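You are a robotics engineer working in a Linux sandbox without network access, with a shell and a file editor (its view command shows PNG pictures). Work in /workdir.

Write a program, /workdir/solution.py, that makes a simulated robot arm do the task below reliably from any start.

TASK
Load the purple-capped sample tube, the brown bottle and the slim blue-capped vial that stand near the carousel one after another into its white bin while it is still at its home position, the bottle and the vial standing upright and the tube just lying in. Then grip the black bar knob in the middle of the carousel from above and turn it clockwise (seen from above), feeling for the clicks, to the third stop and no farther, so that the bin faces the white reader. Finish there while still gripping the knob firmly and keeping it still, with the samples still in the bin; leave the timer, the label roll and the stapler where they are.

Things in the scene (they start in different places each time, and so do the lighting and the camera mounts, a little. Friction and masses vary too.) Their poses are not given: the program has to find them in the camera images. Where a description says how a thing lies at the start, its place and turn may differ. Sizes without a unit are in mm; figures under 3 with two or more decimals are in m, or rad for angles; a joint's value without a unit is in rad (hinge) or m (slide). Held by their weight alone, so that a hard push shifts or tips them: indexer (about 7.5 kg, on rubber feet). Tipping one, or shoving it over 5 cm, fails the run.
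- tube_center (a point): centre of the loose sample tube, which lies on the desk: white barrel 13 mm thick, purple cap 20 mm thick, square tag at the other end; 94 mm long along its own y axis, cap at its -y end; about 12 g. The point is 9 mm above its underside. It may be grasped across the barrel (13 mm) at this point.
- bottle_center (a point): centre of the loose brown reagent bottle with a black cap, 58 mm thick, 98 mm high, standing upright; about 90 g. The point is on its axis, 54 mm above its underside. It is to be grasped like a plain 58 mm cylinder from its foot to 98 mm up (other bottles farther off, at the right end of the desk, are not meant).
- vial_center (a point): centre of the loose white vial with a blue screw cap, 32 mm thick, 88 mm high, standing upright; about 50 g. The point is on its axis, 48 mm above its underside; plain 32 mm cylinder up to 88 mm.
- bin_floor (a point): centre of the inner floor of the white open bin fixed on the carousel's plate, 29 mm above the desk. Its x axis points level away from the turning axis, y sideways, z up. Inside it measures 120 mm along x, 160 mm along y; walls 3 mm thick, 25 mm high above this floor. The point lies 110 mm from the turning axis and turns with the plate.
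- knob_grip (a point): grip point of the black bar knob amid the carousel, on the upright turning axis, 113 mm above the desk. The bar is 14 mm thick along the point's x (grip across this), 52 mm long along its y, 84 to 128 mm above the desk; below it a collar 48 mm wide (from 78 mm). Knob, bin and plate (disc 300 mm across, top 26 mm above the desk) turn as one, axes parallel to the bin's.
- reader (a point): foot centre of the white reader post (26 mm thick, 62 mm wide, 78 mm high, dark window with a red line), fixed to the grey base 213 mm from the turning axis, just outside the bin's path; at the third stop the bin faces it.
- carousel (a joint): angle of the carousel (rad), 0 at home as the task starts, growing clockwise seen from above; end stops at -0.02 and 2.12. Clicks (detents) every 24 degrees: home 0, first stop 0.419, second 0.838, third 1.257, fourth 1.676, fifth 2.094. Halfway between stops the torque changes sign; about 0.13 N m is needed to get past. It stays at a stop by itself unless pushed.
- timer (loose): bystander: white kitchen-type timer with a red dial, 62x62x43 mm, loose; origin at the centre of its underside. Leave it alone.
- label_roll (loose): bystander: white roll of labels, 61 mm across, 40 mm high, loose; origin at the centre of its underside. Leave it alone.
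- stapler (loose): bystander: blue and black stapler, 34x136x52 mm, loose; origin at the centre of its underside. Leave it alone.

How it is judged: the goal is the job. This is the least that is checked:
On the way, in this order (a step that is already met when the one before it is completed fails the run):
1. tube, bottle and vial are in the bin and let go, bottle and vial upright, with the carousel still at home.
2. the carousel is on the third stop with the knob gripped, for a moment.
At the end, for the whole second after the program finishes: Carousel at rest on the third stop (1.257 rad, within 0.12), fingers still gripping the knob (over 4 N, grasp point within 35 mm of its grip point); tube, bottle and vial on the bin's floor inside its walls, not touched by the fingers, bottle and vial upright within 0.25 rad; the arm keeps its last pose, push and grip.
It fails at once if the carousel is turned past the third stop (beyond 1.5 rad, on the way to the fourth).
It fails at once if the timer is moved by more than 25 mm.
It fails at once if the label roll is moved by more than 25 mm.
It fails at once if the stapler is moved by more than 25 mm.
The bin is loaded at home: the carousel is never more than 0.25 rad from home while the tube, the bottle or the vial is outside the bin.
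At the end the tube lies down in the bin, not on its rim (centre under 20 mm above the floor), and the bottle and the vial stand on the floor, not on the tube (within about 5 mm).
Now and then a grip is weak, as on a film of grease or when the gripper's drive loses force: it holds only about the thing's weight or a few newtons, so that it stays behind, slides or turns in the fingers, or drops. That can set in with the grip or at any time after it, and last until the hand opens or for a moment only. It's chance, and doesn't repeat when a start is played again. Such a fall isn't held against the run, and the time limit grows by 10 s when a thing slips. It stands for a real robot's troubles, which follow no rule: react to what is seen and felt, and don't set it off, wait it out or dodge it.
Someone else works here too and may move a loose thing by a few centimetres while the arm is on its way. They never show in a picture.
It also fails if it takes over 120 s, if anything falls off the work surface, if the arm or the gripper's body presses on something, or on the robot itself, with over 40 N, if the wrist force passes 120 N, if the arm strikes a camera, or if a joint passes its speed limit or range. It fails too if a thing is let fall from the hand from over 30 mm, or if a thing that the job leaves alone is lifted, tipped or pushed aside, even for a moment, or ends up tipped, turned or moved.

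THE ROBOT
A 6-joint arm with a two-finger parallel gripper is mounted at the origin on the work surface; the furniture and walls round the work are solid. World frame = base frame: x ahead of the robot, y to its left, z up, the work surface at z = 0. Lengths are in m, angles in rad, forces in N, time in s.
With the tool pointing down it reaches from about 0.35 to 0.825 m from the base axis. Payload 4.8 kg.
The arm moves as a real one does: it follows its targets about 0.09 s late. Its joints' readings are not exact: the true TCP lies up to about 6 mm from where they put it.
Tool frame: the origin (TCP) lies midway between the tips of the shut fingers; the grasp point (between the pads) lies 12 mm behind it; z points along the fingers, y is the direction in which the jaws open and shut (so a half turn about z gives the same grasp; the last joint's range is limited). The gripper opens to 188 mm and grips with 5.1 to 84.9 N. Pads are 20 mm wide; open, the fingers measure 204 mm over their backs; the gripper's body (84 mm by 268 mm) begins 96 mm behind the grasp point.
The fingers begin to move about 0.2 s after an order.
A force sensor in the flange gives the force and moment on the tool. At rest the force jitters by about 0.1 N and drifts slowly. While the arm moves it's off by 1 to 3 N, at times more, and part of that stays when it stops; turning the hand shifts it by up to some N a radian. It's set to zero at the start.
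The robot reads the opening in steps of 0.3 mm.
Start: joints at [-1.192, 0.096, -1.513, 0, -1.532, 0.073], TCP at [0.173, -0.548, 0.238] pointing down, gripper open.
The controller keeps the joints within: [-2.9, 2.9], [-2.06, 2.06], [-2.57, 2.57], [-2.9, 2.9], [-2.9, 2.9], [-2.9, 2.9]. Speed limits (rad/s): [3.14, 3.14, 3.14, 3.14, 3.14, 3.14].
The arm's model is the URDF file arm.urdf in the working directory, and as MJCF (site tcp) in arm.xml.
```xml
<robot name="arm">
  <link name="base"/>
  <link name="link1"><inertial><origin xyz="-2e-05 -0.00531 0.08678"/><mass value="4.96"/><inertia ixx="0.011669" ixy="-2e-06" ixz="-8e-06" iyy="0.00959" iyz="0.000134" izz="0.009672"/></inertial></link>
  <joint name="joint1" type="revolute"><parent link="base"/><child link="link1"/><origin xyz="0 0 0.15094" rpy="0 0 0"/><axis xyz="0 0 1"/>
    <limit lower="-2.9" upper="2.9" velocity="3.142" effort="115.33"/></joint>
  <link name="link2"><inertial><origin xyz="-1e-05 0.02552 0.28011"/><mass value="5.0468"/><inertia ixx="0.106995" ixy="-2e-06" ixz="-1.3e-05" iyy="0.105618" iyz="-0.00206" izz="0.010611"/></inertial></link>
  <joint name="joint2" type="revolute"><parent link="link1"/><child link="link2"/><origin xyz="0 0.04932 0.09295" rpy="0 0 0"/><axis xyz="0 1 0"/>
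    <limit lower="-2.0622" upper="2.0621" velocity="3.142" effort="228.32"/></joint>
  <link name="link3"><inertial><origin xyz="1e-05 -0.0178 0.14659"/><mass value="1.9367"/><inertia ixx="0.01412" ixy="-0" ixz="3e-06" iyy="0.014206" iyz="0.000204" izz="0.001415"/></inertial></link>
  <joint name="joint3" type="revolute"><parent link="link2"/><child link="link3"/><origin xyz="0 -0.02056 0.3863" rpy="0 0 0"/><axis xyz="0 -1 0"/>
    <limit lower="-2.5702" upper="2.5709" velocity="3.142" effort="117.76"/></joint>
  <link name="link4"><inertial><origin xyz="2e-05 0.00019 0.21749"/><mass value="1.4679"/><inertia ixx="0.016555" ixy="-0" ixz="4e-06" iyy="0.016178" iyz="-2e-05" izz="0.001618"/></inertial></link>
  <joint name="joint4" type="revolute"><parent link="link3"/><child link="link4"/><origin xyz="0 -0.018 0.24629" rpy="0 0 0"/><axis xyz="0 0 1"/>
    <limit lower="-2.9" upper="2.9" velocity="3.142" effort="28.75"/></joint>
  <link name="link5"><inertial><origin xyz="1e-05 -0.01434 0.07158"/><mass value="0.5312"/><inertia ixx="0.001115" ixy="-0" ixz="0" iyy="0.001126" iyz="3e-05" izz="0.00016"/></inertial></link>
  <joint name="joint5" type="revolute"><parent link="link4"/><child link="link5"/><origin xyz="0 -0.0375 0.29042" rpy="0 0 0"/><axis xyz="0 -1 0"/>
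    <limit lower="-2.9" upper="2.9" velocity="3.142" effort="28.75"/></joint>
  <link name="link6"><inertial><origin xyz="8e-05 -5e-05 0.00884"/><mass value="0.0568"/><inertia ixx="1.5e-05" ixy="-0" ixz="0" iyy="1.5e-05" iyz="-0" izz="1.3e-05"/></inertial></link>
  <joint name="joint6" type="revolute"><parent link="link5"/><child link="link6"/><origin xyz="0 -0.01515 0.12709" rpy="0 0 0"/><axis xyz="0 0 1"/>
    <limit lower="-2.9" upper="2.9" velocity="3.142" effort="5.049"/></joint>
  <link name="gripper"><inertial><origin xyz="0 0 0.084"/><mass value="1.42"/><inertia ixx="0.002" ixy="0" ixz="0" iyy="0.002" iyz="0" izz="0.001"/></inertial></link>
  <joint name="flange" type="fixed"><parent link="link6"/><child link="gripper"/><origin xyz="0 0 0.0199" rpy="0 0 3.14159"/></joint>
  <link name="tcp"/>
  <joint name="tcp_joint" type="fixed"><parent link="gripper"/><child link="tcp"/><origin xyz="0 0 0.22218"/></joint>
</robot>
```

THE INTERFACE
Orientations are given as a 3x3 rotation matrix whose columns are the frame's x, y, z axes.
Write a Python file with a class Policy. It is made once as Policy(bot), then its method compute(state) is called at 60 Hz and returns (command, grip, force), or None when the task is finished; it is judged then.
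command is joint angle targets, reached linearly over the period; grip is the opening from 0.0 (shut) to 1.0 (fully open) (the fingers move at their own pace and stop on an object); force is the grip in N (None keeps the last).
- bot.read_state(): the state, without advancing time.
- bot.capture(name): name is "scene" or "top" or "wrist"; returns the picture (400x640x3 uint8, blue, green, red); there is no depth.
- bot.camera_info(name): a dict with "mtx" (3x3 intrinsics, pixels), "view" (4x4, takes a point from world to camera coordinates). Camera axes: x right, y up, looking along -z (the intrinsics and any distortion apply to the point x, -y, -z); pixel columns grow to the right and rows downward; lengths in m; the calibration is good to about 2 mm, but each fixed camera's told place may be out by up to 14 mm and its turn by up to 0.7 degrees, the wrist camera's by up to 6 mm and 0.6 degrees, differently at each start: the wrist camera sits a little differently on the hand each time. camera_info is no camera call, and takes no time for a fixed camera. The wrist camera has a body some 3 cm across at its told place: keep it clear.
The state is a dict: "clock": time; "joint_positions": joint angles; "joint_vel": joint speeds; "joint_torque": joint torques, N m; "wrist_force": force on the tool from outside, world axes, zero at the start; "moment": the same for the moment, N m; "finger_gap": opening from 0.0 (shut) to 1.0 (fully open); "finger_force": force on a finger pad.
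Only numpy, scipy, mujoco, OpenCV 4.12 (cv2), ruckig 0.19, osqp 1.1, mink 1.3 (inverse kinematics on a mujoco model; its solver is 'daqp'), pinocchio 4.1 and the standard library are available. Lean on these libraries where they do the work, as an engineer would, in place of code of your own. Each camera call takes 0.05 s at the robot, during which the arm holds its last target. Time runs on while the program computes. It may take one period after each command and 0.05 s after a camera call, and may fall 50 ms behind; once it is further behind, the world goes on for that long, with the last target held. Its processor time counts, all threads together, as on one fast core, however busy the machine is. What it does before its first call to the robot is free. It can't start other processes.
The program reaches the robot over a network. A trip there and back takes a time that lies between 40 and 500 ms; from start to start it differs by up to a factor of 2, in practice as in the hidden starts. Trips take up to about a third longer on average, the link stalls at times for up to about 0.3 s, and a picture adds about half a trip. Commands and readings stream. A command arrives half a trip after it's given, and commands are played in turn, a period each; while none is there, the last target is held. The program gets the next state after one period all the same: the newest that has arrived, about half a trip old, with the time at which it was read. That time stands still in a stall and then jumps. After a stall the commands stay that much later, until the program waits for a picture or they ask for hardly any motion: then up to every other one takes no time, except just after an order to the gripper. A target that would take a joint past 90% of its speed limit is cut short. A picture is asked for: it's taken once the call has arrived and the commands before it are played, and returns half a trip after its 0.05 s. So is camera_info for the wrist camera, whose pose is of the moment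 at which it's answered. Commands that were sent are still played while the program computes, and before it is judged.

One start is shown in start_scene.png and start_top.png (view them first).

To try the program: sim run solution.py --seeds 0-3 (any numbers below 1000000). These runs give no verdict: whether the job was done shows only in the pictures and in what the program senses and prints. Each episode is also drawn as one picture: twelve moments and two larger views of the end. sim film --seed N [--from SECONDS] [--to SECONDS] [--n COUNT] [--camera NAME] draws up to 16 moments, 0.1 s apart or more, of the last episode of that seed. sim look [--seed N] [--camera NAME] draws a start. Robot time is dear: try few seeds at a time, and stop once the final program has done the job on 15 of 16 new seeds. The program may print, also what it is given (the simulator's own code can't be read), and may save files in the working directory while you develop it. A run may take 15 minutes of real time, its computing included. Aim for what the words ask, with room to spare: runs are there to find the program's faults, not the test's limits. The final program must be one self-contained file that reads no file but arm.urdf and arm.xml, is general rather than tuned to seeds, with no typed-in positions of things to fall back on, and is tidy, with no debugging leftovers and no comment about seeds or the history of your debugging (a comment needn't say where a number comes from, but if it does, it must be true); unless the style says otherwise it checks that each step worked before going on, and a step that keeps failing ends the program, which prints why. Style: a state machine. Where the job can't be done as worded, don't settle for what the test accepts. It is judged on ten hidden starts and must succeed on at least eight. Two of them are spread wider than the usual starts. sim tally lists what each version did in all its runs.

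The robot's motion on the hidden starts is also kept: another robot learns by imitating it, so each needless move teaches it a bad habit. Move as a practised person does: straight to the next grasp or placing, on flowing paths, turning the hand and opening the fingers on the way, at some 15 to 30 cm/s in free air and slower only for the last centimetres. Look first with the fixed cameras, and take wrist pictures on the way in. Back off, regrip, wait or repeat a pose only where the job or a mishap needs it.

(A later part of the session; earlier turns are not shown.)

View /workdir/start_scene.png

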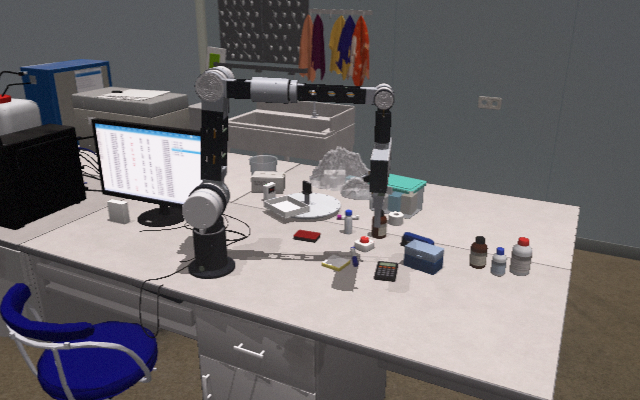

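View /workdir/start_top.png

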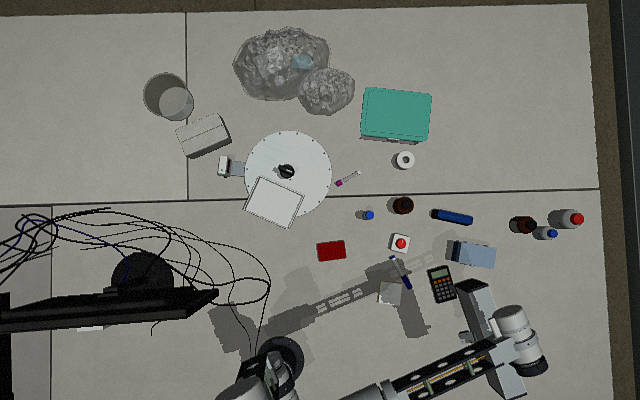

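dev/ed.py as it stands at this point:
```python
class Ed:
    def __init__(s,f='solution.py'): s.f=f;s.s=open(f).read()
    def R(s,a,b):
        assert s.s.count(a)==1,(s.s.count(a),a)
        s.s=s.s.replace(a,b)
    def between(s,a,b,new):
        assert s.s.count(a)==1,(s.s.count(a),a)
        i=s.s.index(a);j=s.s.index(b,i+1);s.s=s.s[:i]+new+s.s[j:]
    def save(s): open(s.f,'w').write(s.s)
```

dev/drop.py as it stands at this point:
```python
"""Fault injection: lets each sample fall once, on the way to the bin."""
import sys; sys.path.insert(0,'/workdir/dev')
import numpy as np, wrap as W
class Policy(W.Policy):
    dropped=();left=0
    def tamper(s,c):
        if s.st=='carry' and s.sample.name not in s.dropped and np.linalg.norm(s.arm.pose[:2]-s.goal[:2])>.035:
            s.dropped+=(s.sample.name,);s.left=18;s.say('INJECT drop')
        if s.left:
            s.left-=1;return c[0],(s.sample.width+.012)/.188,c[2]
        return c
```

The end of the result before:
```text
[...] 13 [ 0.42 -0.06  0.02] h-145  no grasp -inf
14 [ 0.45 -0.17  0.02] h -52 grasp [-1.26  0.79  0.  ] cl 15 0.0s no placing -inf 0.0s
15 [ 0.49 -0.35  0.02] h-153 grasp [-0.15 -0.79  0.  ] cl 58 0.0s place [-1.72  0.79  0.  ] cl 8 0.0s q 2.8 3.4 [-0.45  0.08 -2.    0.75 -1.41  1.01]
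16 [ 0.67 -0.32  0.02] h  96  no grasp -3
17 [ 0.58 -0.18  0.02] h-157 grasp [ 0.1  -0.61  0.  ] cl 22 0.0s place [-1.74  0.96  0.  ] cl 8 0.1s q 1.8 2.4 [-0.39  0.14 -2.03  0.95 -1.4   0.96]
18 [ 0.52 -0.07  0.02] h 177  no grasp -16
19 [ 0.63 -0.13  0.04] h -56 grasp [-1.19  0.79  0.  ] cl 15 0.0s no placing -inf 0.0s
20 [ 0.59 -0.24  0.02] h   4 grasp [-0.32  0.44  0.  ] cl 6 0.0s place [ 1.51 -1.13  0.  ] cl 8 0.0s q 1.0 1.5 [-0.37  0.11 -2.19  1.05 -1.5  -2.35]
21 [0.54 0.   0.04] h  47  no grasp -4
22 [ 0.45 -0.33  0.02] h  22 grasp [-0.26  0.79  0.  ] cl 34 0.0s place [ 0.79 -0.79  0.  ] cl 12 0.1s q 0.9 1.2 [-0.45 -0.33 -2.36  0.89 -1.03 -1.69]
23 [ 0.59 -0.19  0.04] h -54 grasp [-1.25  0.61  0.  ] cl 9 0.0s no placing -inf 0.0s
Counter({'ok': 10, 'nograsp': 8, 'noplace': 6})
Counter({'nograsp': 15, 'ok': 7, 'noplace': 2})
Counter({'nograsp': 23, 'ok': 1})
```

```bash
cd /workdir && python - <<'E'
import sys; sys.path.insert(0,'dev')
from ed import Ed
e=Ed()
e.R("""def best_plan(options, clearance_of, arm):
    \"\"\"The cheapest reachable of""","""def best_plan(options, clearance_of, feasible):
    \"\"\"The cheapest feasible of""")
e.R("        elif arm.can_reach(pose):\n            return plan","        elif feasible(pose):\n            return plan")
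e.R("if arm.can_reach(plan.pose)), Plan","if feasible(plan.pose)), Plan")
e.R("""    return best_plan(options, lambda pose: obstacles.clearance(transform(hand_frame(pose), points)), arm)
""",'''
    def feasible(pose):
        if not arm.can_reach(pose):
            return False
        if sample.upright == sample.stands:
            return True
        held = np.linalg.inv(hand_frame(pose)) @ sample.frame
        return plan_placing(scene, arm.imagined_at(pose), sample, held).clearance >= MIN_CLEARANCE

    return best_plan(options, lambda pose: obstacles.clearance(transform(hand_frame(pose), points)), feasible)
''')
e.R("[:600], clearance_of, arm)","[:600], clearance_of, arm.can_reach)")
e.R("""    def command(self, pose):""",'''    def imagined_at(self, pose):
        """A stand-in for planning what would follow a move to a pose that the arm can reach."""
        twin = copy(self)
        twin.target = mink.Configuration(self.target.model, self.target.q)
        for share in np.linspace(0.15, 1, 7):
            twin.command(self.pose + share * (pose - self.pose))
        return twin

    def command(self, pose):''')
e.R("from dataclasses import","from copy import copy\nfrom dataclasses import")
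e.save()
e=Ed('dev/drop.py')
e.R("dropped=()","dropped=('tube',)")
e.R(">.035",">.06");e.R("s.left=18","s.left=14")
e.save()
E
(python dev/fallen.py 1 desk > data/f1.txt & python dev/fallen.py 2 desk > data/f2.txt & python dev/fallen.py 1 bin > data/f3.txt & python dev/fallen.py 2 bin > data/f4.txt & wait); tail -qn1 data/f[1-4].txt; grep -oh "cl [0-9]* [0-9.]*s place" data/f[12].txt | awk '{printf "%s ",$3}'; sim run dev/drop.py --seeds 11,12 2>&1 | tail -50
```

```text
Counter({'ok': 22, 'nograsp': 2})
Counter({'ok': 16, 'nograsp': 8})
Counter({'nograsp': 15, 'ok': 9})
Counter({'nograsp': 23, 'ok': 1})
0.0s 0.1s 0.0s 0.0s 0.1s 0.1s 0.0s 0.1s 0.1s 0.1s 0.1s 0.0s 0.1s 0.1s 0.1s 0.1s 0.1s 0.1s 0.1s 0.1s 0.1s 0.1s 0.1s 0.2s 0.1s 0.1s 0.1s 0.1s 0.1s 0.1s 0.1s 0.2s 0.1s 0.1s 0.2s 0.0s 0.1s 0.1s seed 11: ran (46.64 s, 3.01 s of it while the program computed)
  peaks (forces smoothed over 0.04 s; joint_speed as a share of its limit): {'wrist_N': 7.27, 'joint_speed': 0.43}
  printed:
    [  7.0 s] the tube slipped out of the fingers; trying again
    [ 16.0 s] the tube is set down in the bin
    [ 21.3 s] INJECT drop
    [ 22.4 s] the bottle slipped out of the fingers; trying again
    [ 23.9 s] the bottle is not where it was expected; trying again
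    [ 28.8 s] the bottle is not where it was expected; trying again
    [ 31.1 s] the bottle is nowhere to be seen; trying again
    [ 36.4 s] the bottle is not where it was expected; trying again
    [ 40.7 s] the bottle is not where it was expected; trying again
    [ 44.9 s] giving up: the bottle is not where it was expected, 5 times
    saved 1799224150993
seed 12: ran (72.58 s, 2.07 s of it while the program computed)
  peaks (forces smoothed over 0.04 s; joint_speed as a share of its limit): {'wrist_N': 19.56, 'joint_speed': 0.67}
  printed:
    [ 12.1 s] the tube is set down in the bin
    [ 18.5 s] INJECT drop
    [ 19.6 s] the bottle slipped out of the fingers; trying again
    [ 21.2 s] the bottle is not where it was expected; trying again
    [ 35.8 s] the bottle is set down in the bin
    [ 41.6 s] INJECT drop
    [ 42.7 s] the vial slipped out of the fingers; trying again
    [ 44.3 s] the vial has moved away; trying again
    [ 51.2 s] the vial slipped out of the fingers; trying again
    [ 62.3 s] the vial is set down in the bin
    [ 70.2 s] felt the clicks into stops [1, 2, 3]
    [ 70.9 s] done: the carousel is seen to be at 1.26 rad
    saved 1799224200857
seed 11 drawn, picture: /workdir/pics/film_18_11.png
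seed 12 drawn, picture: /workdir/pics/film_18_12.png
2 run
```

```bash
cd /workdir && python dev/show.py 0857; cp data/z.png data/za.png; python dev/show.py 0993; python dev/show.py 0993 5.5 7.2
```

View /workdir/data/za.png

View /workdir/data/z.png

```text
0.0:survey 1.8:choose 1.8:approach 3.4:sight 4.2:grasp 6.2:carry 9.5:check_bin 10.2:set_down 12.1:choose 12.1:approach 15.0:sight 15.7:grasp 17.5:carry 19.6:approach 20.6:sight 21.2:search 23.9:approach 25.0:sight 25.8:grasp 28.6:carry 31.8:check_bin 32.6:set_down 35.8:choose 35.8:approach 38.2:sight 39.0:grasp 40.6:carry 42.7:approach 43.6:sight 44.3:approach 46.3:sight 47.0:grasp 49.8:carry 50.0:put_back 51.2:approach 52.9:sight 53.6:grasp 56.3:carry 59.5:check_bin 60.1:set_down 62.3:choose 62.3:approach_knob 63.9:sight_knob 64.6:grip_knob 66.3:turn 70.2:verify
4.2 sight desk 0.0 [563.6  77.4] 146.1  t [ 401.4 -370.4    9. ] 0.51 b [ 463.9 -497.5   49. ] 0.79 v [ 604.1 -251.2   44. ] 0.00
10.2 check_bin desk 0.0 [562.3  67.4] 146.8  t [443.4  99.1 116.4] 0.55 b [ 462.5 -507.5   49. ] 0.00 v [ 602.8 -261.3   44. ] 0.00
15.7 sight desk 0.0 [562.3  67.4] 146.8  t [443.4  86.6  38. ] 0.00 b [ 464.2 -497.1   49. ] 0.90 v [ 602.8 -261.3   44. ] 0.00
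21.2 sight desk 0.0 [562.3  67.4] 146.8  t [443.4  86.6  38. ] 0.00 b [ 474.1 -339.8   49. ] 0.04 v [ 602.8 -261.3   44. ] 0.16
23.9 search desk 0.0 [562.3  67.4] 146.8  t [443.4  86.6  38. ] 0.18 b [ 443.4 -246.1   29. ] 0.85 v [ 602.8 -261.3   44. ] 0.19
25.8 sight desk 0.0 [562.3  67.4] 146.8  t [443.4  86.6  38. ] 0.00 b [ 445.  -262.1   29. ] 0.44 v [ 602.8 -261.3   44. ] 0.28
32.6 check_bin desk 0.0 [561.1  65.9] 146.1  t [442.4  86.6  38. ] 0.00 b [506.9 149.9 138.7] 0.22 v [ 602.8 -261.3   44. ] 0.00
39.0 sight desk 0.0 [561.1  65.9] 146.1  t [442.4  86.6  38. ] 0.00 b [506.5 149.6  78. ] 0.00 v [ 604.6 -262.2   44. ] 0.93
44.3 sight desk 0.0 [561.1  65.9] 146.1  t [442.4  86.6  38. ] 0.00 b [506.5 149.6  78. ] 0.00 v [ 636.  -110.7   16. ] 0.71
47.0 sight desk 0.0 [561.1  65.9] 146.1  t [442.4  86.6  38. ] 0.00 b [506.5 149.6  78. ] 0.00 v [ 639.3 -109.6   16. ] 0.78
53.6 sight desk 0.0 [561.1  65.9] 146.1  t [442.4  86.6  38. ] 0.00 b [506.5 149.6  78. ] 0.00 v [ 657.1 -104.5   16. ] 0.63
60.1 check_bin desk 0.0 [561.  67.] 145.8  t [442.5  88.3  38. ] 0.00 b [511.6 153.6  78. ] 0.83 v [441.2 144.4 146.8] 0.93
64.6 sight_knob desk 0.0 [563.7  67.2] 146.4  t [444.   85.2  38. ] 0.62 b [511.8 152.7  78. ] 0.78 v [441.3 139.3  73. ] 0.93
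0.0:survey 1.5:choose 1.5:approach 3.3:sight 4.0:grasp 6.0:carry 6.2:put_back 7.0:approach 8.1:sight 8.7:grasp 10.8:carry 13.5:check_bin 14.1:set_down 16.0:choose 16.0:approach 17.6:sight 18.5:grasp 20.4:carry 22.4:approach 23.3:sight 23.9:search 25.8:approach 28.2:sight 28.8:search 31.1:search 34.1:approach 35.8:sight 36.4:search 38.8:approach 40.1:sight 40.7:search 43.0:approach 44.3:sight
4.0 sight desk 0.0 [550.8 -18.9] 144.7  t [ 497.4 -334.7    9. ] 0.67 b [ 423.7 -293.    49. ] 0.88 v [ 620.6 -210.2   44. ] 0.00
8.7 sight desk 0.0 [550.8 -18.9] 144.7  t [ 494.7 -333.1    9. ] 0.78 b [ 424.6 -293.4   49. ] 0.91 v [ 620.6 -210.2   44. ] 0.00
14.1 check_bin desk 0.0 [569.1 -17.2] 145.0  t [432.7   5.4 117.8] 0.00 b [ 442.9 -291.8   49. ] 0.00 v [ 639.  -208.6   44. ] 0.00
18.5 sight desk 0.0 [569.1 -17.2] 145.0  t [450.9   5.8  38. ] 0.00 b [ 424.1 -292.5   49. ] 0.93 v [ 639.  -208.6   44. ] 0.23
23.9 sight desk 0.0 [569.1 -17.2] 145.0  t [450.9   5.8  38. ] 0.00 b [ 467.2 -138.9   49. ] 0.04 v [ 639.  -208.6   44. ] 0.00
25.8 search desk 0.0 [569.1 -17.2] 145.0  t [450.9   5.8  38. ] 0.19 b [ 229.8 -561.2   29. ] 0.39 v [ 639.  -208.6   44. ] 0.06
28.8 sight desk 0.0 [569.1 -17.2] 145.0  t [450.9   5.8  38. ] 0.00 b [ 229.8 -561.2   29. ] 0.05 v [ 639.  -208.6   44. ] 0.00
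31.1 search desk 0.0 [569.1 -17.2] 145.0  t [450.9   5.8  38. ] 0.03 b [ 229.8 -561.2   29. ] 0.26 v [ 639.  -208.6   44. ] 0.06
34.1 search desk 0.0 [569.1 -17.2] 145.0  t [450.9   5.8  38. ] 0.05 b [ 229.7 -561.    29. ] 0.37 v [ 639.  -208.6   44. ] 0.05
36.4 sight desk 0.0 [569.1 -17.2] 145.0  t [450.9   5.8  38. ] 0.00 b [ 229.7 -561.    29. ] 0.07 v [ 639.  -208.6   44. ] 0.00
38.8 search desk 0.0 [569.1 -17.2] 145.0  t [450.9   5.8  38. ] 0.03 b [ 229.9 -561.3   29. ] 0.39 v [ 639.  -208.6   44. ] 0.06
40.7 sight desk 0.0 [569.1 -17.2] 145.0  t [450.9   5.8  38. ] 0.00 b [ 229.9 -561.3   29. ] 0.07 v [ 639.  -208.6   44. ] 0.00
43.0 search desk 0.0 [569.1 -17.2] 145.0  t [450.9   5.8  38. ] 0.04 b [ 230.  -561.3   29. ] 0.42 v [ 639.  -208.6   44. ] 0.06
5.50 grasp [ 496.6 -333.9   -1.8] [ 497.3 -334.4    7.7] F [-1.   1.1 -0. ] M [-11.   -8.1  -2.1] g 0.0 27.9 0.0
5.62 grasp [ 496.6 -333.9   -1.8] [ 496.9 -334.2    1.1] F [-1.3  0.8  0.3] M [-10.5  -8.7  -0.4] g 0.0 27.9 0.0
5.72 grasp [ 496.6 -333.9   -1.8] [ 496.8 -334.    -1.2] F [-1.1  0.5  0.2] M [-10.3  -8.8  -1. ] g 0.0 27.9 0.0
5.82 grasp [ 496.6 -333.9   -1.8] [ 496.8 -334.1   -1.5] F [-1.1  0.6  0.7] M [-11.4  -7.3  -2.1] g 0.0 27.9 0.0
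5.92 grasp [ 496.6 -333.9   -1.8] [ 496.8 -334.1   -1.5] F [-0.8  0.4  0.5] M [-10.9  -7.9  -1.4] g 0.0 25.3 0.0
6.02 carry [ 496.6 -333.9   -1.8] [ 496.8 -334.    -1.6] F [-0.9  0.6  0.5] M [-8.9 -7.4 -1.4] g 0.0 12.7 12.0
6.11 carry [ 496.6 -333.9    0.3] [ 496.8 -334.    -1.6] F [-0.8  0.7  1.1] M [-11.1  -8.9  -1.9] g 0.0 12.7 12.0
6.22 put_back [ 496.6 -333.9    8.5] [ 496.8 -334.    -1.6] F [-0.7  0.7  0.5] M [-9.5 -7.4 -1.4] g 0.0 13.0 2.7
6.31 put_back [ 496.6 -333.9   14.2] [ 496.7 -333.9   -1.7] F [-1.1  0.4  0.7] M [-11.   -8.4  -0.7] g 0.0 13.0 0.7
6.41 put_back [ 496.6 -333.9   15.1] [ 496.7 -333.9   -1.7] F [-1.1  0.7  1. ] M [-11.9  -9.   -1.4] g 0.0 13.0 0.7
6.53 put_back [ 496.6 -333.9   15.1] [ 495.8 -333.4   -1.5] F [-0.9  0.5 -0. ] M [-18.3 -15.4  -1.8] g 0.0 13.0 0.7
6.62 put_back [ 496.6 -333.9   15.1] [ 493.  -331.6    2.4] F [-2.1  2.  -0.9] M [-5.6 -2.2 -0.6] g 0.0 13.0 0.7
6.67 put_back [ 496.6 -333.9   15.1] [ 493.9 -332.2    7.3] F [-1.2  0.7  0.6] M [-6.2 -5.6 -0.6] g 0.0 10.8 0.5
6.80 put_back [ 496.6 -333.9   15.1] [ 495.5 -333.1   12.5] F [-1.3  0.7 -0.2] M [-10.7  -8.7  -2. ] g 0.0 1.0 0.0
6.92 put_back [ 496.6 -333.9   15.1] [ 495.8 -333.3   13.5] F [-0.9  0.8  0.1] M [-10.2  -8.6  -2.5] g 0.0 0.3 0.0
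6.98 approach [ 496.6 -333.9   15.6] [ 496.  -333.4   13.9] F [-0.7  1.1 -0.2] M [-10.3  -8.3  -1.9] g 0.0 0.3 0.0
7.04 approach [ 496.6 -333.9   20.7] [ 496.2 -333.5   14.3] F [-1.1  1.3  0. ] M [-10.3  -8.   -2.6] g 0.0 0.3 0.0
7.14 approach [ 496.6 -333.9   34.1] [ 496.4 -333.7   14.6] F [-1.2  0.8  0.2] M [-10.1  -7.8  -2.1] g 0.0 0.3 0.0
```

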